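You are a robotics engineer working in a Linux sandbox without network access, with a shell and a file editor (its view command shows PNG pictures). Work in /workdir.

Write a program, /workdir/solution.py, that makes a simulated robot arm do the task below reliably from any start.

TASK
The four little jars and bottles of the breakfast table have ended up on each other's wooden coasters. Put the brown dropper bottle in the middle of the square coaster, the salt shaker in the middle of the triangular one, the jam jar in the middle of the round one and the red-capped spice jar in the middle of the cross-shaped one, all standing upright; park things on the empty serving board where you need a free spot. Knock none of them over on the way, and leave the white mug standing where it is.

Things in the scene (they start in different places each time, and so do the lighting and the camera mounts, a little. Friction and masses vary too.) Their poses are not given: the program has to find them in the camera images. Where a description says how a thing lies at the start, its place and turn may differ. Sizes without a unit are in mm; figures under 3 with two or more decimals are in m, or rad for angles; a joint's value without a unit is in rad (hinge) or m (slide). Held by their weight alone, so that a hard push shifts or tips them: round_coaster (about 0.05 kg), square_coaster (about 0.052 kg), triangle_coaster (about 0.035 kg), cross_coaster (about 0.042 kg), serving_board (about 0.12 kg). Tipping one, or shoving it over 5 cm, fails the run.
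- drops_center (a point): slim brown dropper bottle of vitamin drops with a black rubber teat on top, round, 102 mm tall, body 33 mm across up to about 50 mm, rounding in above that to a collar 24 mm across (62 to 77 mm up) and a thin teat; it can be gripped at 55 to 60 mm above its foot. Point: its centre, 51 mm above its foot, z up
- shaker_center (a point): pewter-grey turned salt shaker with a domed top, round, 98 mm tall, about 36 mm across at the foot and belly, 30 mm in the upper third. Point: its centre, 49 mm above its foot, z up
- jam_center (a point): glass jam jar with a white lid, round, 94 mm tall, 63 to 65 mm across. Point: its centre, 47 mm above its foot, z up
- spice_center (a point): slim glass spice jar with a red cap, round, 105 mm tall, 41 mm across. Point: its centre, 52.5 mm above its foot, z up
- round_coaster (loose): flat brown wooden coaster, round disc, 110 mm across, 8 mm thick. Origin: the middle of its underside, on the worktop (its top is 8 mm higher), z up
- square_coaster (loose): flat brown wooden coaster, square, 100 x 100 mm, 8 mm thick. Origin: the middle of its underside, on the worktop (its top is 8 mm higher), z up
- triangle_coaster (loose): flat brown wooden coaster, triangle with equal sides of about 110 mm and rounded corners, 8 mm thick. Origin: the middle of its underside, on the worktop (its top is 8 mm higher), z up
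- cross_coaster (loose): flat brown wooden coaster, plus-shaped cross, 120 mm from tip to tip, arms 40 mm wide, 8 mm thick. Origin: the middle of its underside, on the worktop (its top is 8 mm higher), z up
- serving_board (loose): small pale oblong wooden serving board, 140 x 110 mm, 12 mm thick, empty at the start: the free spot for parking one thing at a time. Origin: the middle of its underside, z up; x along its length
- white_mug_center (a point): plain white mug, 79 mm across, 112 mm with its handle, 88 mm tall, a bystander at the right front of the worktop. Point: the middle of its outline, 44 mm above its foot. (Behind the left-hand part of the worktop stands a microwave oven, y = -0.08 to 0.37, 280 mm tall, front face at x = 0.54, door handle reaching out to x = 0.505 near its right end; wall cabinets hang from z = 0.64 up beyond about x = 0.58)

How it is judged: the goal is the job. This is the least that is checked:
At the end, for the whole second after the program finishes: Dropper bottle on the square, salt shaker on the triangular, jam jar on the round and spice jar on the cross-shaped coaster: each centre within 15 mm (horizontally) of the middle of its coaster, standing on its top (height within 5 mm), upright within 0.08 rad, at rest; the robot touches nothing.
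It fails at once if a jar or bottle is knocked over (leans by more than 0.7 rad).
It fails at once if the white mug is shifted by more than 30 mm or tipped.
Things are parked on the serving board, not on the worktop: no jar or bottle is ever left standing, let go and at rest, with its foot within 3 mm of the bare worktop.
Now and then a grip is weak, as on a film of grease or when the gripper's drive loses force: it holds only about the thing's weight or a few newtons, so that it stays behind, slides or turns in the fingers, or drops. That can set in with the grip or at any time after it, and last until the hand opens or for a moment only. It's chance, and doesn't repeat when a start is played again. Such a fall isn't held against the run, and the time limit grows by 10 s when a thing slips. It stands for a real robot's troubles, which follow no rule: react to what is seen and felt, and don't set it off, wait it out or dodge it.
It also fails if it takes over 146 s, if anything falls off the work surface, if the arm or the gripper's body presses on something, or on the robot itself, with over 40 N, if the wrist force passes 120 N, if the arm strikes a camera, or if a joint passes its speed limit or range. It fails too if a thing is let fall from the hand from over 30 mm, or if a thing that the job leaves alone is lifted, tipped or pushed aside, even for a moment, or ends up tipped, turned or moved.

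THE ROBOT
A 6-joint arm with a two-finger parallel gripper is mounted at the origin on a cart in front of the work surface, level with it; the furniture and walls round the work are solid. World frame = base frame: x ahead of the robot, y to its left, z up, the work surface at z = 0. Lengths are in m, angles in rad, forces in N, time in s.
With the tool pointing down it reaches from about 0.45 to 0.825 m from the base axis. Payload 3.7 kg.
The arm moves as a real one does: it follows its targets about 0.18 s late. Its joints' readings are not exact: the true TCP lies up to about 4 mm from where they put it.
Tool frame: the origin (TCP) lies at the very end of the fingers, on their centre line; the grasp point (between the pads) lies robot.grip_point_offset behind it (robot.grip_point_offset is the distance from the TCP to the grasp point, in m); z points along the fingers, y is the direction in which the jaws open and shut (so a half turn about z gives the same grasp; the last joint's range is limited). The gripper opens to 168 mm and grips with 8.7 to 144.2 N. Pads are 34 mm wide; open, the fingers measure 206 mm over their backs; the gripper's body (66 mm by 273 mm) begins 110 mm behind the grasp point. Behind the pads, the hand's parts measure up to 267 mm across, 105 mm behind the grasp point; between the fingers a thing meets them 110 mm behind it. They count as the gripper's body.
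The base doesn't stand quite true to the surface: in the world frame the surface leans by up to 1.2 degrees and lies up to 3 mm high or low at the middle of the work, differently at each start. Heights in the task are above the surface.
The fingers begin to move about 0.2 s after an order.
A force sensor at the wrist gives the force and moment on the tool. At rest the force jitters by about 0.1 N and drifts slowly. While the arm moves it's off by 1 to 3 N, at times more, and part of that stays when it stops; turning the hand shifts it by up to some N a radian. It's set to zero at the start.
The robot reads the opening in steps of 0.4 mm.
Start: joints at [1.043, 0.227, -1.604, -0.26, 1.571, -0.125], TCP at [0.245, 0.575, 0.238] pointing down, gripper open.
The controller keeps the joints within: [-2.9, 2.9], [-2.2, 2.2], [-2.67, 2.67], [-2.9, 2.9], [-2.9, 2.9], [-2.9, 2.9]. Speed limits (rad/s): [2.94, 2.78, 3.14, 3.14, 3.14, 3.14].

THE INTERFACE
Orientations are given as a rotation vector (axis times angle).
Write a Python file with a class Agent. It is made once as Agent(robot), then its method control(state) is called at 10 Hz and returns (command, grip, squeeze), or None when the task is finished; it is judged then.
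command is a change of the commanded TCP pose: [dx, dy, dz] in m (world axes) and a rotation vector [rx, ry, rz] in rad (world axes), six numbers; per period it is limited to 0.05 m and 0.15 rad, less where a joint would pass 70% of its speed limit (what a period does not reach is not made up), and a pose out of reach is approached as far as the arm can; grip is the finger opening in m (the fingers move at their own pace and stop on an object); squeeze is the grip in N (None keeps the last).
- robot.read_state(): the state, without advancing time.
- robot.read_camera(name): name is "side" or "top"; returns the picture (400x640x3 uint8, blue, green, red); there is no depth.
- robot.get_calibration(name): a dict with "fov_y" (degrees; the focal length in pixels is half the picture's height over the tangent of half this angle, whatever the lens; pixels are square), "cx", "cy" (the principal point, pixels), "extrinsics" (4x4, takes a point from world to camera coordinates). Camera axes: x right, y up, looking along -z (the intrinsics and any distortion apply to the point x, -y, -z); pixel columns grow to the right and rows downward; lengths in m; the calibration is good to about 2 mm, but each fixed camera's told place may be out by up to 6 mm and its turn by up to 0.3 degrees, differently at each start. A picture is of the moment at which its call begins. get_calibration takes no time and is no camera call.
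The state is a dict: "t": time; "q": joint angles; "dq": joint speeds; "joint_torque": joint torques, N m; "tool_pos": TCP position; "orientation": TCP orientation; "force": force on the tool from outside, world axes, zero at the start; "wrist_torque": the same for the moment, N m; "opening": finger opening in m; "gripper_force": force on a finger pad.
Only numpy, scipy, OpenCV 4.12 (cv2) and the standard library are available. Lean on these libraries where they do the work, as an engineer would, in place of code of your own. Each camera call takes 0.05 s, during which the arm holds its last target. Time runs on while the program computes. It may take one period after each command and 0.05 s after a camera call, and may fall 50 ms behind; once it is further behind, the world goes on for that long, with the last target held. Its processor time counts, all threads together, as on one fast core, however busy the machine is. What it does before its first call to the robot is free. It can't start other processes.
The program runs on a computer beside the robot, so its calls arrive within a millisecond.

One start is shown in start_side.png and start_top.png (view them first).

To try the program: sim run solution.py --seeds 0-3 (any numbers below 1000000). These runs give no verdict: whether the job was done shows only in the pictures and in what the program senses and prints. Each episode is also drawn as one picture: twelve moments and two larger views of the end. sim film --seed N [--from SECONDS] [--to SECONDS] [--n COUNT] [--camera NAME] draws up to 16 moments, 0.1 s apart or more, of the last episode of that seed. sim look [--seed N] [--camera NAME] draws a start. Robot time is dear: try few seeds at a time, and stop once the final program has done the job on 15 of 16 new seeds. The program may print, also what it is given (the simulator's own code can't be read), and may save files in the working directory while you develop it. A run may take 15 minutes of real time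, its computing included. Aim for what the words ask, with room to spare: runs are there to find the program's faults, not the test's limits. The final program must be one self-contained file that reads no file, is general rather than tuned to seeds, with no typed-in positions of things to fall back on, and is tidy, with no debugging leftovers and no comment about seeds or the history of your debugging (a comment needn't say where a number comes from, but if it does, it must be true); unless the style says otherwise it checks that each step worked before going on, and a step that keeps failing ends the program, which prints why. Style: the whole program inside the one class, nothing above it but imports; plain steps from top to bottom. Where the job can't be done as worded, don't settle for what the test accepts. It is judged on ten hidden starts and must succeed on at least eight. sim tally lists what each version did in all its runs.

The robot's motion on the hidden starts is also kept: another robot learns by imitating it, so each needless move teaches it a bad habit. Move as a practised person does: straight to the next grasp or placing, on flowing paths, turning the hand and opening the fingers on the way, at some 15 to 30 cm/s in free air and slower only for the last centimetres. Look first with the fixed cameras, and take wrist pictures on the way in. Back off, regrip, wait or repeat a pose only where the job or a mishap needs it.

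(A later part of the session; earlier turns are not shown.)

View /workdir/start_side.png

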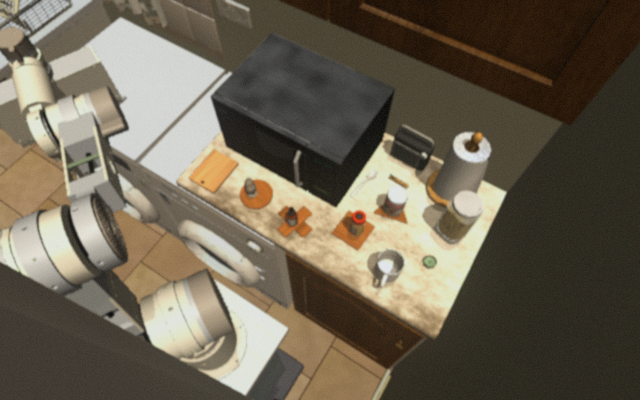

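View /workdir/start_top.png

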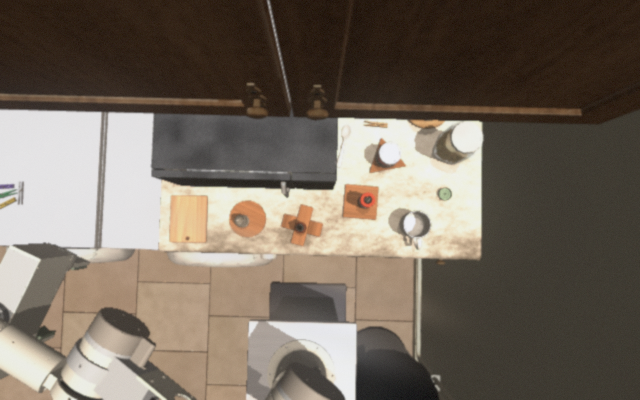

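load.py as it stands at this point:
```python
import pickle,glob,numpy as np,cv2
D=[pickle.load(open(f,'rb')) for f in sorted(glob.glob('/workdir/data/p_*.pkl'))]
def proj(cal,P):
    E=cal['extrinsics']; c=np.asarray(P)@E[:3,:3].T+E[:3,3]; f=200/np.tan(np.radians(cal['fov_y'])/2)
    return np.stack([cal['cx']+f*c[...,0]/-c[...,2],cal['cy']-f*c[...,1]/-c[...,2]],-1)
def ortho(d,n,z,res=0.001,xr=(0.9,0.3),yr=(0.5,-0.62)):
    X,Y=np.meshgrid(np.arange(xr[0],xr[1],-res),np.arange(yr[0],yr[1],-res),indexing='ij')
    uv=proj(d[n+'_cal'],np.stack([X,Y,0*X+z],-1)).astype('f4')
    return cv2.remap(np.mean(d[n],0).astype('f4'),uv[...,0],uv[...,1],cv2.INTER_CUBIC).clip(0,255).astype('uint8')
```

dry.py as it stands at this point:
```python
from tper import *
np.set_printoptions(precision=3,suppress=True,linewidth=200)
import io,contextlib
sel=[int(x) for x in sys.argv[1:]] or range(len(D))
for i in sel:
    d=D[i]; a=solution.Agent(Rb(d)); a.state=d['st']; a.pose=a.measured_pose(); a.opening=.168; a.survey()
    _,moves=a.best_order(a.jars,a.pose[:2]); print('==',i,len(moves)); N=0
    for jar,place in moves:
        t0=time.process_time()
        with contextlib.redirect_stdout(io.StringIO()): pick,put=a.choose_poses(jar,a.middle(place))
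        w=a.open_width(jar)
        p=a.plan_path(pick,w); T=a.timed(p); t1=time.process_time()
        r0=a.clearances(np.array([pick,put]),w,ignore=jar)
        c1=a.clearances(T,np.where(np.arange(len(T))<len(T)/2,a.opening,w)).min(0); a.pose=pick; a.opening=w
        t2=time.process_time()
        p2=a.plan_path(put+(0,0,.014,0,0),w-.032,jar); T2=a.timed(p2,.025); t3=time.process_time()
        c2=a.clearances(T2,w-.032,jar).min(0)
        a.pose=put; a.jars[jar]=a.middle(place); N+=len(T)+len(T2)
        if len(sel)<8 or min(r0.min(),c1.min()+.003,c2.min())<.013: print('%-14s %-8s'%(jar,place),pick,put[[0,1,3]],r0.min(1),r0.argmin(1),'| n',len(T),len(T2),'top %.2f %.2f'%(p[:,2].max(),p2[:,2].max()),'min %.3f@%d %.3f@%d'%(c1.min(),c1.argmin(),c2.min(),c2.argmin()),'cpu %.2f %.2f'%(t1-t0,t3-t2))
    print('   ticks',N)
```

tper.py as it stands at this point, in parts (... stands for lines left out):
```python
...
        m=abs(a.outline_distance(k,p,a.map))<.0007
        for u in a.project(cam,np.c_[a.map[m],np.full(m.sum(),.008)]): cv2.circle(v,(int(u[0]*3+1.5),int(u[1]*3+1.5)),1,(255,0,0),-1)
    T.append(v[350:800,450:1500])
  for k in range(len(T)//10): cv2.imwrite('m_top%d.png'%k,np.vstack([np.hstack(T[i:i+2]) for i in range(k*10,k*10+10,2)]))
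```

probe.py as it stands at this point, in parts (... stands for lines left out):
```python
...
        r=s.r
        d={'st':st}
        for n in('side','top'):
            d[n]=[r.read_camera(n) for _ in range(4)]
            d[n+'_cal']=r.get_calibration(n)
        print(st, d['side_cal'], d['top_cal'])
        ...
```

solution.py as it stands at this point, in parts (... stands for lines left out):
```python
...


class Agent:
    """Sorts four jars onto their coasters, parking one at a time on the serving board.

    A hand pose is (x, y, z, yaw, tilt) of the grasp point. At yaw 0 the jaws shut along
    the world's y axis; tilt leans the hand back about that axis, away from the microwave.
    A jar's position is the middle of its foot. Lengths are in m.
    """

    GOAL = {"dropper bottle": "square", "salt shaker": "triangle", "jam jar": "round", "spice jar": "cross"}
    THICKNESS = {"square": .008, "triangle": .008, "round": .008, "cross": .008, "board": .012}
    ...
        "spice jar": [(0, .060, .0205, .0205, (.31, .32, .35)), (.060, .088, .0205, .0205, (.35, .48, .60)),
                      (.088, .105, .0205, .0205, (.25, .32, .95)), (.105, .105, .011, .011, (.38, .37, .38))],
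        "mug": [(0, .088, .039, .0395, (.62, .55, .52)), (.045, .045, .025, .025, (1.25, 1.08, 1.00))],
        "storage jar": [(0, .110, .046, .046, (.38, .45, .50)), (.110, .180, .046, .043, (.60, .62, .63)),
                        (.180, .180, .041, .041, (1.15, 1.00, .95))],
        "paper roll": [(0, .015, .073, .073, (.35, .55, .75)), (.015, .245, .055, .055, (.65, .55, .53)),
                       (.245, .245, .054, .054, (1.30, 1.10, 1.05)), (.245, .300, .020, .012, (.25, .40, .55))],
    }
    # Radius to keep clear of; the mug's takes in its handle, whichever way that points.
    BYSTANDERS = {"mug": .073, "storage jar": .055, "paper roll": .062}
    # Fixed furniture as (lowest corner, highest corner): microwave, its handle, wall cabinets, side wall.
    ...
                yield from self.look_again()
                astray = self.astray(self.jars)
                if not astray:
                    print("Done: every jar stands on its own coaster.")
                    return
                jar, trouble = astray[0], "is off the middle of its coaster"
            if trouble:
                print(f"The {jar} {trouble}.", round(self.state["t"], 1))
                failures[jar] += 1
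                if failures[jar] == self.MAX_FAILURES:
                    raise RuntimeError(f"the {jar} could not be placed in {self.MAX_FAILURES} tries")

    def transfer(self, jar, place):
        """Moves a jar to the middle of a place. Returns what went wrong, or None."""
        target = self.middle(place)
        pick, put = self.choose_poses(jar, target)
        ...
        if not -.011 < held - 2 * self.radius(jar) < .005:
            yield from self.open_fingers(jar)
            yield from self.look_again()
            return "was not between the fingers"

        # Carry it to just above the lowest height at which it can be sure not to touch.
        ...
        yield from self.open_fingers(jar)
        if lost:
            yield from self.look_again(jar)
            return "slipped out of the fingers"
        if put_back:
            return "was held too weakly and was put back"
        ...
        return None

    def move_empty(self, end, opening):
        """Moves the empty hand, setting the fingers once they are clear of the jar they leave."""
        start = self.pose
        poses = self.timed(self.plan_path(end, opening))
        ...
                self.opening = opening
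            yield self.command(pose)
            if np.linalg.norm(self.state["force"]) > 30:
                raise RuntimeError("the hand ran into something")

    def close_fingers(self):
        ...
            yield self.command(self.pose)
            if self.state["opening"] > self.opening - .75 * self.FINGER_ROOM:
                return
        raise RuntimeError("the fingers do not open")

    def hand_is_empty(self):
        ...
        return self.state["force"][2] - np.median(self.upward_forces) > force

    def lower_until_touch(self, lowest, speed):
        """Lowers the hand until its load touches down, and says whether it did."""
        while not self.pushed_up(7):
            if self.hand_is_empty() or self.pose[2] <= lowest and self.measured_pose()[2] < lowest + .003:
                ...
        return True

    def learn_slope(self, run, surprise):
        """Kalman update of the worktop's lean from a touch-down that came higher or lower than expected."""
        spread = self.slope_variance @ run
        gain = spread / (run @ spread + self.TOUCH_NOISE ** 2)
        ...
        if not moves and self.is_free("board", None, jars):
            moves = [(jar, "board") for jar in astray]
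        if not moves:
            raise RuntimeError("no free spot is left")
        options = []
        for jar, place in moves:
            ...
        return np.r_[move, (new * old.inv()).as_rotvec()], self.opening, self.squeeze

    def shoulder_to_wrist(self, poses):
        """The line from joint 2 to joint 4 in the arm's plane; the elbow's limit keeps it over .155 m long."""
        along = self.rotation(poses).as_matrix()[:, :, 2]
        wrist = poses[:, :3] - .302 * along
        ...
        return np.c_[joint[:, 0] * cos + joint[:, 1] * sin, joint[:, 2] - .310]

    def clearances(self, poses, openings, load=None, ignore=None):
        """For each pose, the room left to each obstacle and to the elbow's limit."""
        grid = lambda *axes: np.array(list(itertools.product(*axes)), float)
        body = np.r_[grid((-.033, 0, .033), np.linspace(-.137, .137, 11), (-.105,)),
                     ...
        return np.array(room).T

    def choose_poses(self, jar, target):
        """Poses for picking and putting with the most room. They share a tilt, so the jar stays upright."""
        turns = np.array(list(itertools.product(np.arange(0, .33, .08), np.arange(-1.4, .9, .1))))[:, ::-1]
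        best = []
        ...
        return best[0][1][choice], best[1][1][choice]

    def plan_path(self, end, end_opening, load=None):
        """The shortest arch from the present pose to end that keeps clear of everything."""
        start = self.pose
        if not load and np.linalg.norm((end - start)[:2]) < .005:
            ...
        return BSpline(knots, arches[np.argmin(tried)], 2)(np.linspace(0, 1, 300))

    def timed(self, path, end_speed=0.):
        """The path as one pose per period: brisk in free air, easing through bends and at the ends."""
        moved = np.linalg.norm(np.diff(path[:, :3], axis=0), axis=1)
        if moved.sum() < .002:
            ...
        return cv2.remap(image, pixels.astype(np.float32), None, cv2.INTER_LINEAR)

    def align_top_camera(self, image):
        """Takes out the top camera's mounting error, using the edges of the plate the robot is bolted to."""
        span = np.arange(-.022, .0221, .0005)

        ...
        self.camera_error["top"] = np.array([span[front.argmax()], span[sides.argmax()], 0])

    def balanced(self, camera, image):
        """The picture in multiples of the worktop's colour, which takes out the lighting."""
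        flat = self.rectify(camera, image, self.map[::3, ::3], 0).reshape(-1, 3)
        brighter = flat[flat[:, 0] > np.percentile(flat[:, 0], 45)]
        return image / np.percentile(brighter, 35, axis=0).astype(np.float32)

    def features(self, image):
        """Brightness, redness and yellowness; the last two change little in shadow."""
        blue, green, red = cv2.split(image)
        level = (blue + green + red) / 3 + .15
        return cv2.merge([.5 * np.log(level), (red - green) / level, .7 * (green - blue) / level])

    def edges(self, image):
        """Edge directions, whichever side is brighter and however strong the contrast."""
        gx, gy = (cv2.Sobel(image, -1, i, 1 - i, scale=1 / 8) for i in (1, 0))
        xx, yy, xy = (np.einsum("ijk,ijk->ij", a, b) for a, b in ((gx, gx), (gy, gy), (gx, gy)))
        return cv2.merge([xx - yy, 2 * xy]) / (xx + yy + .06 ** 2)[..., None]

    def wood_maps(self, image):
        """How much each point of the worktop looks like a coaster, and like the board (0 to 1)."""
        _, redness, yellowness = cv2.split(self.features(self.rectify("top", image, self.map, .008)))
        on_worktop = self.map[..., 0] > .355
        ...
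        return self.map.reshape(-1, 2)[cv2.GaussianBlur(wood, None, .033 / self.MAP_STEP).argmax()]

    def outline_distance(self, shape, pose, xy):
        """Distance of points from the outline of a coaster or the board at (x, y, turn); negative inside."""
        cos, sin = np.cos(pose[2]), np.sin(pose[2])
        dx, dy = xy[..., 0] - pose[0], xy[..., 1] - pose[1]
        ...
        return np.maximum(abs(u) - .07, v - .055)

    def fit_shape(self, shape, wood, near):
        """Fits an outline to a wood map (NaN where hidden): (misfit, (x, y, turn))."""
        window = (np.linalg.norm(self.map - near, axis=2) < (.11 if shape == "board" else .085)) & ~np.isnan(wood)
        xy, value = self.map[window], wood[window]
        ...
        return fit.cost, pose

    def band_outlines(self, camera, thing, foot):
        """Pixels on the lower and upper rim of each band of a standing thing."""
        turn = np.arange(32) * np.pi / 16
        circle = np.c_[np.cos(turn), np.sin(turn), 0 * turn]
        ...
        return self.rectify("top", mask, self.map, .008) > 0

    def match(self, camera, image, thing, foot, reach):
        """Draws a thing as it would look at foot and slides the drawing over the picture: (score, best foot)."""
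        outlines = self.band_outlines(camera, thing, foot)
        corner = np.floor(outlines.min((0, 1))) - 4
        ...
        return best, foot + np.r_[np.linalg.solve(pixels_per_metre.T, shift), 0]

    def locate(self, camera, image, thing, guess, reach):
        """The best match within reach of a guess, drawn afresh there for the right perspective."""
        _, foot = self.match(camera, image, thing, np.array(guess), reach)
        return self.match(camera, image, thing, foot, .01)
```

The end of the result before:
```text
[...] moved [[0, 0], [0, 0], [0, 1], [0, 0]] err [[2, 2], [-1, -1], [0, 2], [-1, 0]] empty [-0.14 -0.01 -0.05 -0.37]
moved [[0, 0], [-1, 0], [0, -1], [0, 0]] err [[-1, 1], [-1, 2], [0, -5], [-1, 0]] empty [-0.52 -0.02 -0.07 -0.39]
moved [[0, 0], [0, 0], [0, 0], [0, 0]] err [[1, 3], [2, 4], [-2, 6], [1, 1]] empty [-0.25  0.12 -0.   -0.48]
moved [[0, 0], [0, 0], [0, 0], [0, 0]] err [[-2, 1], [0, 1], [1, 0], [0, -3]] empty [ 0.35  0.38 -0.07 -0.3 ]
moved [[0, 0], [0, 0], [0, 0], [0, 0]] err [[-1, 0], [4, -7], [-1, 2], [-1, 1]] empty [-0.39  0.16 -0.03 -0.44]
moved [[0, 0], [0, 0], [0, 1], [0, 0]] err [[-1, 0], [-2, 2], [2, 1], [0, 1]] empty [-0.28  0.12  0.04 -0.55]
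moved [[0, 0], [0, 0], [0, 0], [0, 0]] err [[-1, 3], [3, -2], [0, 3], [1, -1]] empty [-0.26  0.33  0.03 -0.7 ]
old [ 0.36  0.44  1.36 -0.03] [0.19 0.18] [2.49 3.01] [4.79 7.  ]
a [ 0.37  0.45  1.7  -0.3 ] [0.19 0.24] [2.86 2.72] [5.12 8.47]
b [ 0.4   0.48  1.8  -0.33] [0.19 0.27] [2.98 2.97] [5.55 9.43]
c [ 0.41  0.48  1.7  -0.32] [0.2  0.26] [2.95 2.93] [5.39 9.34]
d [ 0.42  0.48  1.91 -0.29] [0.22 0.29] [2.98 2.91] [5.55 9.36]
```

```bash
cd /workdir; cat > solution.py <<'E'
import itertools
from collections import Counter, deque

import cv2
import numpy as np
from scipy.interpolate import BSpline
from scipy.ndimage import gaussian_filter1d
from scipy.optimize import least_squares, linear_sum_assignment
from scipy.spatial.transform import Rotation


class Agent:
    """Sorts four jars onto their coasters, parking one at a time on the serving board.

    A hand pose is (x, y, z, yaw, tilt) of the grasp point. At yaw 0 the jaws shut along
    the world's y axis; tilt leans the hand back about the jaws' axis, away from the microwave.
    A jar's position is the middle of its foot. Lengths are in m.
    The steps are generators that yield one command per control period.
    """

    GOAL = {"dropper bottle": "square", "salt shaker": "triangle", "jam jar": "round", "spice jar": "cross"}
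    THICKNESS = {"square": .008, "triangle": .008, "round": .008, "cross": .008, "board": .012}
    # Height of the grasp point above the foot: on a straight part, high enough for the jar to hang upright.
    GRIP_HEIGHT = {"dropper bottle": .046, "salt shaker": .064, "jam jar": .058, "spice jar": .062}
    # Round things as bands, drawn in this order: (lower height, upper height, lower radius, upper radius, colour).
    # Colours are blue, green and red as multiples of the worktop's.
    BANDS = {
        "dropper bottle": [(0, .042, .0165, .0165, (.50, .44, .45)), (.042, .050, .0165, .0165, (.17, .24, .44)),
                           (.050, .062, .0165, .011, (.20, .25, .44)), (.062, .077, .012, .012, (.22, .20, .20)),
                           (.077, .102, .007, .005, (.14, .12, .12))],
        "salt shaker": [(0, .035, .018, .018, (.47, .45, .45)), (.035, .080, .018, .0135, (.49, .47, .47)),
                        (.080, .098, .0135, .006, (.56, .54, .54))],
        "jam jar": [(0, .050, .032, .032, (.48, .45, .47)), (.050, .085, .032, .032, (.40, .36, .52)),
                    (.085, .094, .032, .032, (.60, .55, .58)), (.094, .094, .032, .032, (1.35, 1.17, 1.06))],
        "spice jar": [(0, .060, .0205, .0205, (.31, .32, .35)), (.060, .088, .0205, .0205, (.35, .48, .60)),
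                      (.088, .105, .0205, .0205, (.25, .32, .95)), (.105, .105, .011, .011, (.38, .37, .38))],
        "mug": [(0, .088, .039, .0395, (.62, .55, .52)), (.045, .045, .025, .025, (1.25, 1.08, 1.00))],
        "storage jar": [(0, .110, .046, .046, (.38, .45, .50)), (.110, .180, .046, .043, (.60, .62, .63)),
                        (.180, .180, .041, .041, (1.15, 1.00, .95))],
        "paper roll": [(0, .015, .073, .073, (.35, .55, .75)), (.015, .245, .055, .055, (.65, .55, .53)),
                       (.245, .245, .054, .054, (1.30, 1.10, 1.05)), (.245, .300, .020, .012, (.25, .40, .55))],
    }
    # Radius to keep clear of; the mug's takes in its handle, whichever way that points.
    BYSTANDERS = {"mug": .073, "storage jar": .055, "paper roll": .062}
    # Fixed furniture as (lowest corner, highest corner): microwave, its handle, wall cabinets, side wall.
    FURNITURE = np.array([[(.54, -.08, 0), (1, .37, .28)], [(.505, .035, 0), (.54, .08, .25)],
                          [(.54, -1, .64), (1, 1, 2)], [(-1, -1, 0), (1, -.52, 2)]])

    PERIOD = .1
    SPEED, TOUCH_SPEED, TURN_SPEED, ACCELERATION = .28, .018, 1.0, .7
    SQUEEZE = 20
    FINGER_ROOM = .032      # how much wider than a jar the fingers open
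    MARGIN = .025           # clearance wanted all round the hand and its load
    TOUCH_NOISE = .0015     # scatter of the height at which a jar touches down
    TOLERANCE = .010        # a jar seen further than this from its coaster's middle is placed again
    MAX_FAILURES = 6        # per jar
    MAP_STEP = .002         # grid on which the worktop is searched
    ZOOM = 2                # pictures are matched at this many samples per pixel
    UP = np.array([0., 0, 1, 0, 0])

    def __init__(self, robot):
        self.map = self.grid(np.arange(.34, .74, self.MAP_STEP), np.arange(-.52, .46, self.MAP_STEP))
        self.robot = robot
        self.calibration = {camera: robot.get_calibration(camera) for camera in ("top", "side")}
        self.camera_error = {camera: np.zeros(3) for camera in self.calibration}
        self.jars, self.places, self.bystanders = {}, {}, {}
        self.slope, self.slope_variance = np.zeros(2), np.eye(2) * .011 ** 2    # the worktop's lean
        self.upward_forces = deque(maxlen=9)
        self.state = self.pose = self.opening = None    # latest reading; commanded pose and finger opening
        self.steps = self.do_job()

    def control(self, state):
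        self.state = state
        self.upward_forces.append(state["force"][2])
        try:
            return next(self.steps, None)
        except RuntimeError as reason:
            print(f"Stopped: {reason}.")
            return None

    # ------------------------------------------------------------------ the job

    def do_job(self):
        self.pose, self.opening = self.measured_pose(), self.state["opening"]
        if not any(self.survey() for _ in range(3)):
            raise RuntimeError("the jars, coasters and bystanders were not all recognised")
        failures = Counter()
        while True:
            if self.astray(self.jars):
                _, moves = self.best_order(self.jars, self.pose[:2])
                if not moves:
                    raise RuntimeError("no free spot is left")
                jar, place = moves[0]
                trouble = yield from self.transfer(jar, place)
            else:
                yield from self.look_again()
                if not self.astray(self.jars):
                    print("Done: every jar stands on its own coaster.")
                    return
                jar, trouble = self.astray(self.jars)[0], "is off the middle of its coaster"
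            if trouble:
                print(f"The {jar} {trouble}.")
                failures[jar] += 1
                if failures[jar] == self.MAX_FAILURES:
                    raise RuntimeError(f"the {jar} could not be placed in {self.MAX_FAILURES} tries")

    def transfer(self, jar, place):
        """Moves a jar to the middle of a place. Returns what went wrong, or None."""
        target = self.middle(place)
        pick, put = self.choose_poses(jar, target)

        # Reach for the jar and grip it.
        yield from self.move_empty(pick, self.open_width(jar))
        held = yield from self.close_fingers()
        if not -.011 < held - 2 * self.radius(jar) < .005:
            yield from self.open_fingers(jar)
            yield from self.look_again(jar, pick[:2])
            return "was not between the fingers"

        # Carry it to just above its place, leaving room for what is still unknown of the worktop's lean.
        put[2] += self.measured_pose()[2] - pick[2]
        run = (put - pick)[:2]
        doubt = .002 + 2.5 * np.sqrt(run @ self.slope_variance @ run + self.TOUCH_NOISE ** 2)
        slipping, put_back, sag = False, False, 0
        for pose in self.timed(self.plan_path(put + doubt * self.UP, held, jar), self.TOUCH_SPEED):
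            yield self.command(pose + sag * self.UP)
            if self.hand_is_empty() or (self.pushed_up(12) and np.linalg.norm((pose - put)[:2]) < .005):
                break
            slipping |= self.state["gripper_force"] < .85 * self.SQUEEZE or abs(self.state["opening"] - held) > .002
            put_back = slipping and np.linalg.norm((pose - pick)[:2]) < .003
            if put_back:
                break
            if slipping:    # it may hang lower now, by as much as stood above the pads
                sag = min(sag + .005, self.height(jar) - self.GRIP_HEIGHT[jar])

        # Set it down by feel and let go.
        lowest = pick[2] if put_back else put[2] - doubt - .002
        touched = yield from self.lower_until_touch(lowest, self.TOUCH_SPEED * (2 if slipping else 1))
        lost, let_go_at = self.hand_is_empty(), self.measured_pose()
        yield from self.open_fingers(jar)
        if lost:
            yield from self.look_again(jar, let_go_at[:2])
            return "slipped out of the fingers"
        if put_back:
            return "was held too weakly and is gripped anew"

        self.jars[jar] = target
        surprise = let_go_at[2] - put[2]
        if not touched:
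            yield from self.look_again(jar, put[:2])
        elif not slipping and abs(surprise) < doubt:
            self.learn_slope(run, surprise)
        return None

    def move_empty(self, end, opening):
        """Moves the empty hand, setting the fingers once they are clear of the jar they leave."""
        start = self.pose
        poses = self.timed(self.plan_path(end, opening))
        for step, pose in enumerate(poses):
            if np.linalg.norm((pose - start)[:2]) > .04 or step >= len(poses) // 2:
                self.opening = opening
            yield self.command(pose)
            if np.linalg.norm(self.state["force"]) > 30:
                raise RuntimeError("the hand ran into something")

    def close_fingers(self):
        """Shuts the fingers until they stop, and returns their opening."""
        self.opening = 0
        for _ in range(20):
            before = self.state["opening"]
            yield self.command(self.pose)
            if self.hand_is_empty() or (self.state["gripper_force"] > 1 and before - self.state["opening"] < .001):
                break
        return self.state["opening"]

    def open_fingers(self, jar):
        self.opening = self.open_width(jar)
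        for _ in range(20):
            yield self.command(self.pose)
            if self.state["opening"] > self.opening - .75 * self.FINGER_ROOM:
                return
        raise RuntimeError("the fingers do not open")

    def hand_is_empty(self):
        return self.state["opening"] < .004

    def pushed_up(self, force):
        return self.state["force"][2] - np.median(self.upward_forces) > force

    def lower_until_touch(self, lowest, speed):
        """Lowers the hand until its load touches down, and says whether it did."""
        # The last height is held until the lagging arm has got there.
        for height in [*np.arange(self.pose[2], lowest, -speed * self.PERIOD)[1:], *[lowest] * 3]:
            if self.hand_is_empty() or self.pushed_up(7):
                break
            yield self.command(self.pose + (height - self.pose[2]) * self.UP)
        if not self.pushed_up(7):
            return False
        # The target has run ahead of the arm: take it back, so as not to press.
        overrun = self.measured_pose()[2] - self.pose[2]
        periods = int(abs(overrun) / .025) + 1
        for _ in range(periods):
            yield self.command(self.pose + overrun / periods * self.UP)
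        return True

    def learn_slope(self, run, surprise):
        """Kalman update of the worktop's lean from a touch-down that came higher or lower than expected."""
        spread = self.slope_variance @ run
        gain = spread / (run @ spread + self.TOUCH_NOISE ** 2)
        self.slope = self.slope + gain * surprise
        self.slope_variance = self.slope_variance - np.outer(gain, spread)

    def look_again(self, missing=None, last_felt=None):
        """Draws the hand out of the top camera's way and finds the jars anew.

        A missing jar is also sought all round the point where it was last felt.
        """
        yield from self.move_empty(np.array([.335, np.clip(self.pose[1], -.3, .3), .19, 0, 0]), self.opening)
        yield self.command(self.pose)
        image = self.balanced("top", self.picture("top"))
        for jar, foot in self.jars.items():
            found = [self.locate("top", image, jar, foot, .03)]
            if jar == missing:
                around = last_felt + self.grid((-.08, 0, .08), (-.16, -.08, 0, .08, .16)).reshape(-1, 2)
                found += [self.locate("top", image, jar, (*xy, .008), .045) for xy in around]
            others = np.array([p[:2] for thing, p in {**self.jars, **self.bystanders}.items() if thing != jar])
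            found = [(score, p) for score, p in found
                     if score > .08 and p[0] > .355 and np.linalg.norm(others - p[:2], axis=1).min() > .045]
            if not found:
                raise RuntimeError(f"the {jar} is not found standing; it may have fallen over")
            _, foot = max(found, key=lambda match: match[0])
            self.jars[jar] = np.r_[foot[:2], self.THICKNESS.get(self.place_under(foot), 0)]

    # ------------------------------------------------------------------ order of the moves

    def middle(self, place):
        return np.r_[self.places[place][:2], self.THICKNESS[place]]

    def place_under(self, foot):
        return next((place for place, pose in self.places.items() if self.outline_distance(place, pose, foot) < 0), None)

    def astray(self, jars):
        return [jar for jar in jars if np.linalg.norm((jars[jar] - self.middle(self.GOAL[jar]))[:2]) > self.TOLERANCE]

    def is_free(self, place, jar, jars):
        return all(self.place_under(foot) != place
                   and np.linalg.norm(foot - self.middle(place)) > self.radius(jar) + self.radius(other) + .012
                   for other, foot in jars.items() if other != jar)

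    def best_order(self, jars, hand):
        """The shortest way to get all jars home: (distance, [(jar, place), ...]); no moves if there is none."""
        astray = self.astray(jars)
        if not astray:
            return 0, []
        astray = [jar for jar in astray if jars[jar][2] == 0] or astray    # anything on the bare worktop goes first
        moves = [(jar, self.GOAL[jar]) for jar in astray if self.is_free(self.GOAL[jar], jar, jars)]
        moves = moves or [(jar, "board") for jar in astray
                          if self.is_free("board", jar, jars) and self.place_under(jars[jar]) != "board"]
        options = [(np.inf, [])]
        for jar, place in moves:
            target = self.middle(place)
            distance, rest = self.best_order({**jars, jar: target}, target[:2])
            distance += np.linalg.norm(jars[jar][:2] - hand) + np.linalg.norm(target - jars[jar])
            options.append((distance, [(jar, place)] + rest))
        return min(options)

    # ------------------------------------------------------------------ poses and paths

    def grid(self, *axes):
        return np.stack(np.meshgrid(*axes, indexing="ij"), -1).astype(float)

    def circle(self, count):
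        turn = np.arange(count) * 2 * np.pi / count
        return np.c_[np.cos(turn), np.sin(turn), np.zeros(count)]

    def radius(self, thing):
        return self.BANDS[thing][0][2]

    def height(self, thing):
        return max(band[1] for band in self.BANDS[thing])

    def open_width(self, jar):
        return 2 * self.radius(jar) + self.FINGER_ROOM

    def rotation(self, poses):
        yaw, tilt = poses[..., 3], poses[..., 4]
        return Rotation.from_euler("ZYX", np.stack([yaw, -tilt, np.full_like(yaw, np.pi)], -1))

    def measured_pose(self):
        rotation = Rotation.from_rotvec(self.state["orientation"])
        yaw, pitch, _ = rotation.as_euler("ZYX")
        return np.r_[self.state["tool_pos"] - rotation.apply([0, 0, self.robot.grip_point_offset]), yaw, -pitch]

    def command(self, pose):
        old, new = self.rotation(self.pose), self.rotation(pose)
        to_tcp = [0, 0, self.robot.grip_point_offset]
        move = pose[:3] + new.apply(to_tcp) - self.pose[:3] - old.apply(to_tcp)
        self.pose = pose
        return np.r_[move, (new * old.inv()).as_rotvec()], self.opening, self.SQUEEZE

    def shoulder_to_wrist(self, poses):
        """The line from joint 2 to joint 4 in the arm's plane; the elbow's limit keeps it over .155 m long."""
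        along = self.rotation(poses).as_matrix()[:, :, 2]
        wrist = poses[:, :3] - .302 * along
        heading = np.arctan2(wrist[:, 1], wrist[:, 0]) - np.arcsin(.078 / np.hypot(wrist[:, 0], wrist[:, 1]))
        cos, sin = np.cos(heading), np.sin(heading)
        link = np.cross(along, np.c_[-sin, cos, np.zeros_like(sin)])
        joint = wrist - .230 * link / np.linalg.norm(link, axis=1, keepdims=True)
        return np.c_[joint[:, 0] * cos + joint[:, 1] * sin, joint[:, 2] - .310]

    def hand_points(self, poses, openings, load):
        """For each pose, points on the gripper's body, the wrist, the fingers and the foot of the load."""
        body = np.concatenate([self.grid(*axes).reshape(-1, 3) for axes in (
            ((-.033, 0, .033), np.linspace(-.137, .137, 11), -.105),
            ((-.033, .033), (-.137, 0, .137), (-.165, -.23)),
            ((-.04, .04), (-.04, .04), (-.25, -.35)))])
        finger = self.grid((-.017, 0, .017), (0, .021), (.012, -.03, -.07)).reshape(-1, 3)
        finger = finger + np.broadcast_to(openings, len(poses))[:, None, None] * (0, .5, 0)
        points = np.concatenate([np.tile(body, (len(poses), 1, 1)), finger, finger * (1, -1, 1)], 1)
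        points = points @ self.rotation(poses).as_matrix().transpose(0, 2, 1)
        if load:
            rim = self.circle(12) * self.radius(load) - (0, 0, self.GRIP_HEIGHT[load])
            points = np.concatenate([points, np.tile(rim, (len(poses), 1, 1))], 1)
        return points + poses[:, None, :3]

    def clearances(self, poses, openings, load=None, ignore=None):
        """For each pose, the room left to each obstacle and to the elbow's limit."""
        x, y, z = self.hand_points(poses, openings, load).T

        def distance(*gaps):
            outside = np.sqrt(sum(np.maximum(gap, 0) ** 2 for gap in gaps))
            return (outside + np.minimum(np.maximum.reduce(gaps), 0)).min(0)

        room = [distance(*(np.maximum(a - v, v - b) for v, a, b in zip((x, y, z), low, high)))
                for low, high in self.FURNITURE]
        for thing, foot in {**self.jars, **self.bystanders}.items():
            if thing not in (load, ignore):
                radius = self.BYSTANDERS.get(thing, self.radius(thing))
                room.append(distance(np.hypot(x - foot[0], y - foot[1]) - radius, z - foot[2] - self.height(thing)))
        room.append(np.linalg.norm(self.shoulder_to_wrist(poses), axis=1) - .155)
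        return np.array(room).T

    def choose_poses(self, jar, target):
        """Poses for picking and putting with the most room. They share a tilt, so the jar stays upright."""
        turns = self.grid(np.arange(-1.4, .9, .1), np.arange(0, .33, .08))
        yaw, tilt = turns.reshape(-1, 2).T
        middle_of_work = np.mean([pose[:2] for pose in self.places.values()], 0)
        points, costs = [], []
        for foot in (self.jars[jar], target):
            points.append(foot + (0, 0, self.slope @ (foot[:2] - middle_of_work) + self.GRIP_HEIGHT[jar]))
            poses = np.c_[np.tile(points[-1], (len(yaw), 1)), yaw, tilt]
            room = self.clearances(poses, self.open_width(jar), ignore=jar)
            cost = ((1 - room / self.MARGIN).clip(0) ** 2).sum(1) + .03 * yaw ** 2 + .1 * tilt ** 2
            costs.append(np.where(room.min(1) > 0, cost, np.inf).reshape(turns.shape[:2]))
        by_tilt = sum(cost.min(0) for cost in costs)
        if np.isinf(by_tilt.min()):
            raise RuntimeError(f"the hand has no room to pick up or put down the {jar}")
        best = by_tilt.argmin()
        return [np.r_[point, turns[cost[:, best].argmin(), best]] for point, cost in zip(points, costs)]

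    def arches(self, start, end):
        """Control points of possible paths from start to end, shortest first."""
        # Straight up and down until the fingertips are above the jars.
        above_start, above_end = (pose + max(.12 - pose[2], 0) * self.UP for pose in (start, end))
        halfway = (start + end) / 2
        vias = [halfway - (back, 0, 0, 0, 0) for back in (0, .02, .05)]
        if max(start[0], end[0]) > .49:     # round the microwave's corner
            vias += [np.array([x, y, 0, yaw, halfway[4]]) for x in (.49, .46, .42) for y in (-.12, -.19)
                     for yaw in (halfway[3], 0)]
        arches = []
        for top, via in itertools.product(np.arange(.145, .25, .02), vias):
            bends = [pose + (via - pose) * .06 / max(np.linalg.norm((via - pose)[:2]), .1) for pose in (start, end)]
            level = np.array([start, bends[0], via, bends[1], end])
            level[:, 2] = np.maximum(top, np.linspace(start[2], end[2], 5))
            arches.append(np.array([start, above_start, *level, above_end, end]))
        return sorted(arches, key=lambda arch: np.linalg.norm(np.diff(arch, axis=0) * (1, 1, 1, .1, 0), axis=1).sum())

    def plan_path(self, end, end_opening, load=None):
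        """The shortest arch from the present pose to end that keeps clear of everything."""
        if not load and np.linalg.norm((end - self.pose)[:2]) < .005:
            return np.linspace(self.pose, end, 50)
        knots = np.r_[0, 0, np.linspace(0, 1, 8), 1, 1]
        coarse = np.linspace(0, 1, 43)
        openings = np.where(coarse < .5, end_opening if load else self.opening, end_opening)
        arches, shortfalls = self.arches(self.pose, end), []
        for arch in arches:
            poses = BSpline(knots, arch, 2)(coarse)
            room = self.clearances(poses, openings, load)
            # Where an end is itself tight, the path need only open out from there.
            wanted = self.MARGIN - .003
            for i in (0, -1):
                away = np.linalg.norm(poses[:, :2] - poses[i, :2], axis=1)[:, None]
                wanted = np.minimum(wanted, room[i] + .1 * away - .002)
            shortfalls.append((wanted - room).max())
            if shortfalls[-1] <= 0:
                break
        if min(shortfalls) > self.MARGIN:
            raise RuntimeError("no clear path was found")
        return BSpline(knots, arches[np.argmin(shortfalls)], 2)(np.linspace(0, 1, 300))

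    def timed(self, path, end_speed=0.):
        """The path as one pose per period: brisk in free air, easing through bends and at the ends."""
        moved = np.linalg.norm(np.diff(path[:, :3], axis=0), axis=1)
        if moved.sum() < .002:
            return path[-1:]
        path = path[np.r_[True, moved > 1e-6]]
        step = np.diff(path, axis=0)
        length = np.linalg.norm(step[:, :3], axis=1)
        along = np.r_[0, length.cumsum()]
        bend = np.linalg.norm(np.gradient(step[:, :3] / length[:, None], along[1:], axis=0), axis=1)
        arm = self.shoulder_to_wrist(path)
        swing = np.linalg.norm(np.diff(arm, axis=0), axis=1) / np.linalg.norm(arm[1:], axis=1)
        slowness = np.max([np.full_like(length, 1 / self.SPEED), np.sqrt(bend / (1.5 * self.ACCELERATION)),
                           abs(step[:, 3]) / length / self.TURN_SPEED, swing / length / self.TURN_SPEED / 1.3], 0)
        limit = np.minimum(np.r_[0, 1 / slowness[:-1], end_speed], (end_speed or .035) + 4 * (along[-1] - along))
        speed = np.sqrt((limit ** 2 + 2 * self.ACCELERATION * abs(along[:, None] - along)).min(1))
        time = np.r_[0, (2 * length / (speed[1:] + speed[:-1])).cumsum()]
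        ticks = np.linspace(0, time[-1], int(np.ceil(time[-1] / self.PERIOD)) + 1)[1:]
        return np.array([np.interp(ticks, time, column) for column in path.T]).T

    # ------------------------------------------------------------------ seeing

    def survey(self):
        """Finds the bystanders, the board, the jars and the coasters, and says whether all were recognised."""
        top, side = self.picture("top"), self.picture("side")
        self.align_top_camera(top)
        top, side = self.balanced("top", top), self.balanced("side", side)
        brown, pale = self.wood_maps(top)
        scores = {}

        def in_both_views(thing, xy, z, reach):
            score, foot = self.locate("top", top, thing, (*xy, z), reach)
            return score + self.match("side", side, thing, foot, .015)[0], foot

        # The tall things are sought in the back right corner, which only the side camera sees in full.
        for thing, x in (("storage jar", .64), ("paper roll", .78)):
            scores[thing], self.bystanders[thing] = self.locate("side", side, thing, (x, -.38, 0), .11)
            brown[np.linalg.norm(self.map - self.bystanders[thing][:2], axis=2) < self.radius(thing) + .015] = 0
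        # The mug is sought on the right-hand part of the worktop.
        mugs = [in_both_views("mug", xy, 0, .085) for xy in itertools.product((.43, .57), (-.24, -.40))]
        scores["mug"], self.bystanders["mug"] = max(mugs, key=lambda match: match[0])

        _, self.places["board"] = self.fit_shape("board", pale, self.densest(pale))
        brown[self.outline_distance("board", self.places["board"], self.map) < .004] = 0

        # The jars stand on the patches of brown wood. One patch is to spare, since a coaster that is
        # mostly hidden by its jar can show less wood than some other thing does.
        patches, left = [], brown.copy()
        for _ in range(len(self.GOAL) + 1):
            patches.append(self.densest(left))
            left[np.linalg.norm(self.map - patches[-1], axis=2) < .078] = 0
        found = [[in_both_views(jar, xy, .008, self.radius(jar) + .025) for xy in patches] for jar in self.GOAL]
        _, choices = linear_sum_assignment([[score for score, _ in row] for row in found], maximize=True)
        for jar, row, choice in zip(self.GOAL, found, choices):
            scores[jar], self.jars[jar] = row[choice]

        # Each coaster's outline is fitted to the wood that shows round one of the jars.
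        brown[self.hidden_by_jars(top)] = np.nan
        shapes, misfits = self.GOAL.values(), {}
        fits = [[self.fit_shape(shape, brown, foot[:2]) for foot in self.jars.values()] for shape in shapes]
        _, choices = linear_sum_assignment([[misfit for misfit, _ in row] for row in fits])
        for shape, row, choice in zip(shapes, fits, choices):
            misfits[shape], self.places[shape] = row[choice]

        one_jar_each = {self.place_under(foot) for foot in self.jars.values()} == set(shapes)
        return one_jar_each and min(scores.values()) > -.1 and max(misfits.values()) < 300

    def picture(self, camera):
        return self.robot.read_camera(camera).astype(np.float32)

    def project(self, camera, points):
        calibration = self.calibration[camera]
        to_camera = calibration["extrinsics"]
        p = (points + self.camera_error[camera]) @ to_camera[:3, :3].T + to_camera[:3, 3]
        focal = 200 / np.tan(np.radians(calibration["fov_y"]) / 2)
        return np.stack([calibration["cx"] - focal * p[..., 0] / p[..., 2],
                         calibration["cy"] + focal * p[..., 1] / p[..., 2]], -1)

    def rectify(self, camera, image, xy, z):
        pixels = self.project(camera, np.dstack([xy, np.full(xy.shape[:2], z)]))
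        return cv2.remap(image, pixels.astype(np.float32), None, cv2.INTER_LINEAR)

    def align_top_camera(self, image):
        """Takes out the top camera's mounting error, using the edges of the plate the robot is bolted to."""
        plate_front, plate_sides = .15, (-.16, .16)
        span = np.arange(-.018, .0181, .0005)

        def edge_strength(xs, ys, axis):
            strip = self.rectify("top", image, self.grid(xs, ys), 0)
            return np.median(np.linalg.norm(gaussian_filter1d(strip, 4, axis, order=1), axis=2), 1 - axis)

        self.camera_error["top"] = np.zeros(3)
        front = edge_strength(plate_front + span, np.arange(-.14, .14, .003), 0)
        sides = sum(edge_strength(np.arange(.03, .135, .003), y + span, 1) for y in plate_sides)
        self.camera_error["top"] = np.array([span[front.argmax()], span[sides.argmax()], 0])

    def balanced(self, camera, image):
        """The picture in multiples of the worktop's colour, which takes out the lighting."""
        flat = self.rectify(camera, image, self.map[::3, ::3], 0).reshape(-1, 3)
        brighter = flat[flat[:, 0] > np.percentile(flat[:, 0], 45)]
        return image / np.percentile(brighter, 35, axis=0).astype(np.float32)

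    def features(self, image):
        """Brightness, redness and yellowness; the last two change little in shadow."""
        blue, green, red = cv2.split(image)
        level = (blue + green + red) / 3 + .15
        return cv2.merge([.5 * np.log(level), (red - green) / level, .7 * (green - blue) / level])

    def edges(self, image):
        """Edge directions, whichever side is brighter and however strong the contrast."""
        gx, gy = (cv2.Sobel(image, -1, i, 1 - i, scale=1 / 8) for i in (1, 0))
        xx, yy, xy = (np.einsum("ijk,ijk->ij", a, b) for a, b in ((gx, gx), (gy, gy), (gx, gy)))
        return cv2.merge([xx - yy, 2 * xy]) / (xx + yy + .06 ** 2)[..., None]

    def wood_maps(self, image):
        """How much each point of the worktop looks like a coaster, and like the board (0 to 1)."""
        _, redness, yellowness = cv2.split(self.features(self.rectify("top", image, self.map, .008)))
        on_worktop = self.map[..., 0] > .355
        brown = np.clip(redness / np.median(redness[redness > .17]) * 2.5 - .75, 0, 1) * on_worktop
        pale = yellowness.clip(0) * (brown < .5) * on_worktop
        pale = np.clip(pale / cv2.blur(pale, (35, 35)).max() * 2.5 - .75, 0, 1)
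        return brown, pale

    def densest(self, wood):
        return self.map.reshape(-1, 2)[cv2.GaussianBlur(wood, None, .033 / self.MAP_STEP).argmax()]

    def outline_distance(self, shape, pose, xy):
        """Distance of points from the outline of a coaster or the board at (x, y, turn); negative inside."""
        cos, sin = np.cos(pose[2]), np.sin(pose[2])
        dx, dy = xy[..., 0] - pose[0], xy[..., 1] - pose[1]
        u, v = cos * dx + sin * dy, abs(cos * dy - sin * dx)
        if shape == "round":
            return np.hypot(u, v) - .055
        if shape == "square":
            return np.maximum(abs(u), v) - .05
        if shape == "cross":
            return np.maximum(np.maximum(abs(u), v) - .06, np.minimum(abs(u), v) - .02)
        if shape == "triangle":
            return np.maximum(-u, .5 * u + .866 * v) - .0335
        return np.maximum(abs(u) - .07, v - .055)

    def fit_shape(self, shape, wood, near):
        """Fits an outline to a wood map (NaN where hidden): (misfit, (x, y, turn))."""
        window = (np.linalg.norm(self.map - near, axis=2) < (.11 if shape == "board" else .085)) & ~np.isnan(wood)
        xy, value = self.map[window], wood[window]

        def residual(pose, blur, stride):
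            return .5 - .5 * np.tanh(self.outline_distance(shape, pose, xy[::stride]) / blur) - value[::stride]

        starts = [np.r_[near, turn] for turn in np.arange(0, np.pi, .2)]
        pose = min(starts, key=lambda start: (residual(start, .01, 5) ** 2).sum())
        for stage in ((.01, 5), (.003, 1)):
            fit = least_squares(residual, pose, args=stage, x_scale=(.01, .01, .2), ftol=1e-3, max_nfev=12)
            pose = fit.x
        return fit.cost, pose

    def band_outlines(self, camera, thing, foot):
        """Pixels on the lower and upper rim of each band of a standing thing."""
        circle = self.circle(32)
        rims = [np.r_[circle * lower + (0, 0, bottom), circle * upper + (0, 0, top)]
                for bottom, top, lower, upper, _ in self.BANDS[thing]]
        return self.project(camera, np.array(rims) + foot)

    def hidden_by_jars(self, image):
        mask = np.zeros(image.shape[:2], np.uint8)
        for jar, foot in self.jars.items():
            pixels = self.band_outlines("top", jar, foot).reshape(-1, 2).round().astype(np.int32)
            cv2.fillConvexPoly(mask, cv2.convexHull(pixels), 255)
        return self.rectify("top", mask, self.map, .008) > 0

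    def match(self, camera, image, thing, foot, reach):
        """Draws a thing as it would look at foot and slides the drawing over the picture: (score, best foot)."""
        outlines = self.band_outlines(camera, thing, foot)
        corner = np.floor(outlines.min((0, 1))) - 4
        size = (np.ceil(outlines.max((0, 1))) + 4 - corner).astype(int) * self.ZOOM
        drawing = np.zeros((size[1], size[0], 4), np.float32)
        for outline, band in zip(outlines, self.BANDS[thing]):
            hull = cv2.convexHull(np.round((outline - corner) * self.ZOOM * 16).astype(np.int32))
            cv2.fillConvexPoly(drawing, hull, (*band[4], 1), shift=4)
        drawing = cv2.GaussianBlur(drawing, None, .9 * self.ZOOM)
        cover = drawing[..., 3:]
        colours = self.features(drawing[..., :3] / np.maximum(cover, 1e-3))
        inside = np.repeat(np.clip(4 * cover - 3, 0, 1), 3, 2)
        lines = self.edges(np.dstack([drawing[..., :3] + .5 * (1 - cover), .7 * cover]))

        pixels_per_metre = (self.project(camera, foot + np.eye(3)[:2] * .001) - self.project(camera, foot)) / .001
        slack = int(np.ceil(reach * abs(pixels_per_metre).max() * self.ZOOM))
        patch = cv2.warpAffine(image, np.c_[np.eye(2) / self.ZOOM, corner - slack / self.ZOOM], tuple(size + 2 * slack),
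                               flags=cv2.INTER_CUBIC | cv2.WARP_INVERSE_MAP).clip(0)
        misfit = cv2.matchTemplate(self.features(patch), colours, cv2.TM_SQDIFF, mask=inside)
        agreement = cv2.matchTemplate(self.edges(patch), lines, cv2.TM_CCORR)
        score = agreement / (lines ** 2).sum() - 1.5 * np.sqrt(misfit.clip(0) / (inside[..., 0] ** 2).sum())

        _, best, _, peak = cv2.minMaxLoc(score)
        rows, columns = np.indices(score.shape)
        weight = (score - best + .06).clip(0) * (np.hypot(columns - peak[0], rows - peak[1]) < 4)
        shift = (np.array([np.average(columns, weights=weight), np.average(rows, weights=weight)]) - slack) / self.ZOOM
        return best, foot + np.r_[np.linalg.solve(pixels_per_metre.T, shift), 0]

    def locate(self, camera, image, thing, guess, reach):
        """The best match within reach of a guess, drawn afresh there for the right perspective."""
        _, foot = self.match(camera, image, thing, np.array(guess), reach)
        return self.match(camera, image, thing, foot, .01)
E
sed -i 's/for _ in range(4)\]/for _ in range(1)]/; s/^        print(.*//' probe.py; sim run probe.py --seeds 100-139 | grep -c ran
cat > dry.py <<'E'
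from load import *
import time,sys,multiprocessing as mp
cv2.setNumThreads(1)
np.set_printoptions(precision=2,suppress=True,linewidth=200)
src=open('solution.py').read().replace("        one_jar_each =","        self.info=scores,misfits\n        one_jar_each =").replace("        if min(shortfalls) > self.MARGIN","        self.lack=max(getattr(self,'lack',0),min(shortfalls))\n        if min(shortfalls) > self.MARGIN")
ns={}; exec(src,ns); Agent=ns['Agent']
class Rb:
    grip_point_offset=.0115
    def __init__(s,d): s.d=d
    def get_calibration(s,n): return s.d[n+'_cal']
    def read_camera(s,n): return s.d[n][0]
def one(i):
    d=D[i]; a=Agent(Rb(d)); a.state=d['st']; a.pose=a.measured_pose(); a.opening=.168; ok=a.survey()
    v=cv2.resize(d['top'][0],None,fx=2,fy=2,interpolation=cv2.INTER_CUBIC)
    for (k,f),col in zip([*a.jars.items(),*a.bystanders.items()],[(255,0,0),(0,255,0),(255,0,255),(255,255,0)]+[(0,0,255)]*3):
        cv2.polylines(v,[cv2.convexHull(((a.band_outlines('top',k,f).reshape(-1,2)*2+.5)*16).astype('i4'))],True,col,1,cv2.LINE_AA,4)
    for k,p in a.places.items():
        m=abs(a.outline_distance(k,p,a.map))<.001
        for u in a.project('top',np.c_[a.map[m],np.full(m.sum(),.008)]): v[int(u[1]*2+1),int(u[0]*2+1)]=(255,0,0)
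    cv2.putText(v,str(i),(320,270),0,.8,(0,255,255),2)
    _,moves=a.best_order(a.jars,a.pose[:2]); R=[];C=[];err=''
    try:
      for jar,place in moves:
        pick,put=a.choose_poses(jar,a.middle(place)); w=a.open_width(jar)
        T=a.timed(a.plan_path(pick,w)); R.append(a.clearances(np.array([pick,put]),w,ignore=jar).min(0)[[0,1,3,-4,-3,-2,-1]])
        C.append(a.clearances(T,np.where(np.arange(len(T))<len(T)/2,a.opening,w)).min()); a.pose=pick; a.opening=w
        T2=a.timed(a.plan_path(put+.01*a.UP,w-.032,jar),.018); C.append(a.clearances(T2,w-.032,jar).min())
        a.pose=put; a.jars[jar]=a.middle(place)
      a.plan_path(np.array([.335, np.clip(a.pose[1], -.3, .3), .19, 0, 0]),a.opening)
    except RuntimeError as e: err=str(e)
    return '%d %s n%d sc %s mis %.0f cam %s room %s path %.0f lack %.0f %s'%(i,ok,len(moves),np.array(list(a.info[0].values())),max(a.info[1].values()),(a.camera_error['top'][:2]*1000).round(),(np.min(R,0)*1000).round().astype(int) if R else 0,min(C+[1])*1000,getattr(a,'lack',0)*1000,err),v[240:540,310:990]
with mp.Pool(4) as p: O=p.map(one,range(len(D)))
for o in O: print(o[0])
T=[o[1] for o in O[18:]]
for k in range(2): cv2.imwrite('m_top%d.png'%k,np.vstack([np.hstack(T[i:i+3]) for i in range(k*21,k*21+21,3)]))
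E
python3 - <<'E'
s=open('/workdir/dry.py').read().replace("import time,sys,multiprocessing as mp","import time,sys,multiprocessing; mp=multiprocessing.get_context('fork')")
open('/workdir/dry.py','w').write(s)
E
OMP_NUM_THREADS=1 python3 dry.py
```

```text
40
0 True n5 sc [0.4  0.39 0.57 0.55 0.79 0.96 0.66] mis 33 cam [-4.  6.] room [ 35  22 116  30 168  26  40] path 16 lack 0 
1 True n6 sc [0.34 0.38 0.53 0.63 0.87 0.84 0.62] mis 22 cam [4. 3.] room [ 26  37 142  50 121  40  44] path 16 lack 0 
2 True n6 sc [0.47 0.37 0.86 1.   0.68 0.92 0.67] mis 27 cam [ 2. -6.] room [ 44  36  44  54 196  16  37] path 5 lack 0 
3 True n5 sc [0.44 0.33 0.49 0.89 0.64 0.98 0.62] mis 27 cam [5. 2.] room [ 42  26  85  64 160  47  43] path 16 lack 0 
4 True n6 sc [0.53 0.35 0.86 1.21 1.   1.13 0.98] mis 27 cam [-5.  4.] room [ 26  27 138  32 167  35  27] path 16 lack 0 
5 True n6 sc [0.4  0.31 0.79 0.76 0.72 0.74 0.72] mis 46 cam [2. 2.] room [ 35  25  64  26 115  26  76] path 16 lack 0 
6 True n6 sc [0.41 0.44 0.9  0.83 1.03 0.97 0.68] mis 41 cam [-0. -4.] room [ 28  24 153  28  62  46  28] path 16 lack 0 
7 True n6 sc [0.51 0.35 1.02 0.87 0.81 1.16 0.88] mis 36 cam [ 4. -1.] room [ 35  25 124  25 152  51  53] path 16 lack 0 
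8 True n5 sc [0.55 0.35 0.76 0.94 0.82 0.95 0.78] mis 31 cam [7. 3.] room [ 35  25  85  19 147  23  35] path 16 lack 0 
9 True n6 sc [0.49 0.33 0.67 0.76 0.87 0.9  0.78] mis 22 cam [-0. -1.] room [ 60  25  21  85 210  24  61] path 16 lack 0 
10 True n6 sc [0.21 0.31 0.66 0.77 0.8  1.17 0.59] mis 27 cam [-0.  3.] room [ 30  28  97  24 179  18  29] path 16 lack 0 
11 True n6 sc [0.58 0.42 0.89 0.71 0.92 1.06 0.67] mis 33 cam [3. 5.] room [ 20  20  24  25 122  24  26] path 16 lack 0 
12 True n6 sc [0.34 0.32 0.37 0.83 0.56 1.19 0.64] mis 24 cam [-6. -2.] room [ 27  25 160  28  85  36  23] path 12 lack 0 
13 True n5 sc [0.43 0.39 0.96 0.61 0.93 1.05 0.61] mis 50 cam [4. 3.] room [ 22  21 120  26  87  35  20] path 16 lack 0 
14 True n5 sc [0.39 0.27 0.6  0.76 0.66 0.92 0.59] mis 27 cam [-1.  5.] room [ 25  27  89  25 149  28  47] path 16 lack 0 
15 True n5 sc [0.49 0.33 0.85 0.68 0.8  1.09 0.36] mis 38 cam [-5.  4.] room [ 17  25 129  22 165  18  27] path 9 lack 0 
16 True n6 sc [0.44 0.34 0.79 0.56 0.87 0.84 0.37] mis 37 cam [1. 3.] room [ 42  26 119  24 125  24  48] path 16 lack 0 
17 True n6 sc [0.53 0.35 0.91 1.06 1.09 0.96 0.79] mis 61 cam [-3. -5.] room [ 26  26 231 117 142  74  40] path 16 lack 0 
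18 True n5 sc [0.46 0.39 0.79 1.09 0.78 0.81 0.65] mis 27 cam [5. 6.] room [ 36  26 128  42 161  74  68] path 16 lack 0 
19 True n5 sc [0.35 0.35 1.   0.72 0.99 0.89 0.62] mis 24 cam [6. 7.] room [ 26  37 121  37 151  29  47] path 16 lack 0 
20 True n5 sc [0.43 0.29 0.45 0.62 0.79 1.14 0.67] mis 20 cam [7. 4.] room [ 48  39  99  27 149  57  40] path 16 lack 0 
21 True n5 sc [0.36 0.39 0.66 0.59 0.64 0.66 0.28] mis 31 cam [-3. -9.] room [ 28  29 122  32 135  40  41] path 16 lack 0 
22 True n6 sc [0.38 0.36 0.78 0.9  0.87 1.13 0.8 ] mis 31 cam [ 4. -2.] room [ 26  24  86  31 113  26  53] path 16 lack 0 
23 True n5 sc [0.47 0.32 0.82 0.92 0.97 1.03 0.93] mis 53 cam [ 4. 11.] room [ 36  44 122  26 134  25  51] path 16 lack 0 
24 True n5 sc [0.4  0.36 0.85 1.07 1.01 0.85 0.86] mis 37 cam [-6. -0.] room [ 38  27 114  27 126  30  45] path 16 lack 0 
25 True n6 sc [0.31 0.18 0.22 0.47 0.49 1.26 0.42] mis 100 cam [-1. -2.] room [ 22  25 423 287 340  96  25] path 15 lack 0 the hand has no room to pick up or put down the jam jar
26 True n6 sc [0.45 0.38 0.67 0.79 0.74 0.77 0.61] mis 67 cam [ 2. -5.] room [ 63  28  22  38 149  22  27] path 16 lack 0 
27 True n6 sc [0.47 0.43 0.92 1.16 1.22 0.89 0.62] mis 34 cam [ 5. 11.] room [ 25  24  96  27 102  26  24] path 12 lack 0 
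28 True n5 sc [0.38 0.49 0.7  0.78 0.59 1.02 0.54] mis 24 cam [ 2. -4.] room [ 32  22  17  28 167  26  57] path 13 lack 0 
29 True n5 sc [0.35 0.44 0.84 0.87 0.82 1.   0.59] mis 23 cam [ -3. -10.] room [ 24  27 138  31  54  42  29] path 16 lack 0 
30 True n6 sc [0.18 0.12 0.22 0.67 0.48 0.89 0.68] mis 31 cam [ 1. -5.] room [ 35  27 115  35 127  25  44] path 16 lack 0 
31 True n5 sc [0.33 0.29 0.16 0.84 0.7  0.98 0.59] mis 33 cam [-9.  1.] room [ 38  26 113  46 160  24  43] path 16 lack 0 
32 True n5 sc [0.42 0.3  0.58 0.67 0.8  0.83 0.7 ] mis 31 cam [1. 4.] room 0 path 1000 lack 0 the hand has no room to pick up or put down the jam jar
33 True n5 sc [0.46 0.4  0.94 0.93 0.91 0.95 0.62] mis 24 cam [7. 4.] room [ 25  38 141  32 116  22  49] path 16 lack 0 
34 True n6 sc [0.48 0.4  0.77 1.12 0.98 0.72 0.39] mis 31 cam [-1. -0.] room [ 39  32 109  48 158  47  41] path 16 lack 0 
35 True n5 sc [0.55 0.36 0.65 0.85 1.03 0.52 0.59] mis 27 cam [-7. -4.] room [ 44  35  89  36 156  42  54] path 16 lack 0 
36 True n6 sc [0.58 0.49 0.87 0.65 1.21 0.75 0.21] mis 31 cam [-1.  6.] room [ 35  24 114  25 117   7  26] path 7 lack 0 
37 True n6 sc [0.06 0.15 0.3  0.64 0.52 1.29 0.8 ] mis 40 cam [-5.  5.] room [ 29  19 126  48 148  25  25] path 8 lack 1 
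38 True n6 sc [0.48 0.34 0.89 0.81 1.07 1.18 0.61] mis 85 cam [-3.  2.] room [ 13  20 124  27 110  77  24] path 13 lack 4 
39 True n6 sc [0.39 0.38 0.82 0.93 1.17 0.98 0.59] mis 30 cam [2. 7.] room [ 39  26  86  61 209  31  25] path 16 lack 0 
40 True n6 sc [0.31 0.34 0.61 0.41 0.56 0.99 0.46] mis 31 cam [-2. -5.] room [30 25 94 26 75  0 16] path 0 lack 0 
41 True n6 sc [0.4  0.36 1.06 0.89 1.06 1.01 0.71] mis 30 cam [ 1. -8.] room [ 25  24  93  22 121  25  44] path 16 lack 0 
42 True n5 sc [0.36 0.45 0.79 0.74 0.77 0.93 0.35] mis 31 cam [-6. -1.] room [ 23  25  61  52 142  39  27] path 16 lack 3 
43 True n5 sc [0.28 0.27 0.16 0.89 0.67 0.88 0.52] mis 147 cam [3. 3.] room [ 37  24 118  30 143  45  41] path 16 lack 0 
44 True n6 sc [0.42 0.33 0.9  1.05 0.97 1.23 0.66] mis 26 cam [9. 1.] room [ 52  27  75  27 142  23  27] path 16 lack 0 
45 True n5 sc [0.49 0.39 0.84 0.72 0.93 0.72 0.55] mis 24 cam [-5. -2.] room [ 32  30 121  25 136  21  44] path 16 lack 0 
46 True n6 sc [0.34 0.58 0.68 0.65 0.95 1.   0.58] mis 68 cam [ 2. -3.] room [ 41  26  42  25 118  36  50] path 16 lack 0 
47 True n6 sc [0.38 0.39 0.81 0.59 1.   0.91 0.48] mis 43 cam [2. 4.] room [ 59  43  79  41 142  25  41] path 16 lack 0 
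48 True n5 sc [0.34 0.32 0.54 0.8  0.56 1.26 0.73] mis 25 cam [-2. -3.] room [ 23  14 136  39 146  26  22] path 10 lack 0 
49 True n6 sc [0.49 0.37 0.81 0.86 0.76 0.91 0.6 ] mis 22 cam [ 1. -2.] room [ 32  27 125  30 163  42  30] path 16 lack 0 
50 True n6 sc [0.52 0.36 0.72 0.92 1.08 1.14 0.66] mis 25 cam [1. 5.] room [ 25  22  81  31 147  27  41] path 11 lack 8 
51 True n5 sc [0.37 0.43 0.69 0.8  0.72 0.86 0.67] mis 40 cam [-1. -2.] room [ 39  27 111  26 135  65  54] path 16 lack 0 
52 True n5 sc [0.33 0.25 0.27 0.44 0.65 0.46 0.82] mis 22 cam [ 6. -6.] room [ 29  23 227  74  95  76  29] path 16 lack 0 
53 True n6 sc [0.24 0.31 0.51 0.63 0.47 0.87 0.49] mis 26 cam [5. 3.] room [ 13   5 169  93 152  81  30] path 5 lack 0 
54 True n5 sc [0.47 0.29 0.68 0.52 0.87 0.88 0.58] mis 23 cam [ 0. -8.] room [ 36  30 117  29 153  35  40] path 16 lack 0 
55 True n6 sc [0.36 0.29 0.04 0.48 0.62 0.82 0.48] mis 23 cam [-4. -5.] room [ 40  25  19  33 122  19  57] path 16 lack 0 
56 True n6 sc [0.6  0.37 0.96 0.86 1.24 0.76 0.82] mis 49 cam [5. 6.] room [ 23  19 126  27 139  68  22] path 12 lack 0 
57 True n5 sc [0.48 0.49 0.81 0.89 0.97 0.84 0.83] mis 24 cam [-5.  3.] room [ 27  25 106  25  99  27  42] path 16 lack 0 
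58 True n6 sc [0.48 0.36 0.77 0.83 0.96 1.18 0.55] mis 38 cam [ 2. -7.] room [ 23  25  57  36 101  18  43] path 12 lack 2 
59 True n5 sc [0.44 0.36 0.87 0.43 0.82 1.17 0.73] mis 17 cam [ 1. -5.] room [ 26  25 125  24 102  25  42] path 16 lack 0
```

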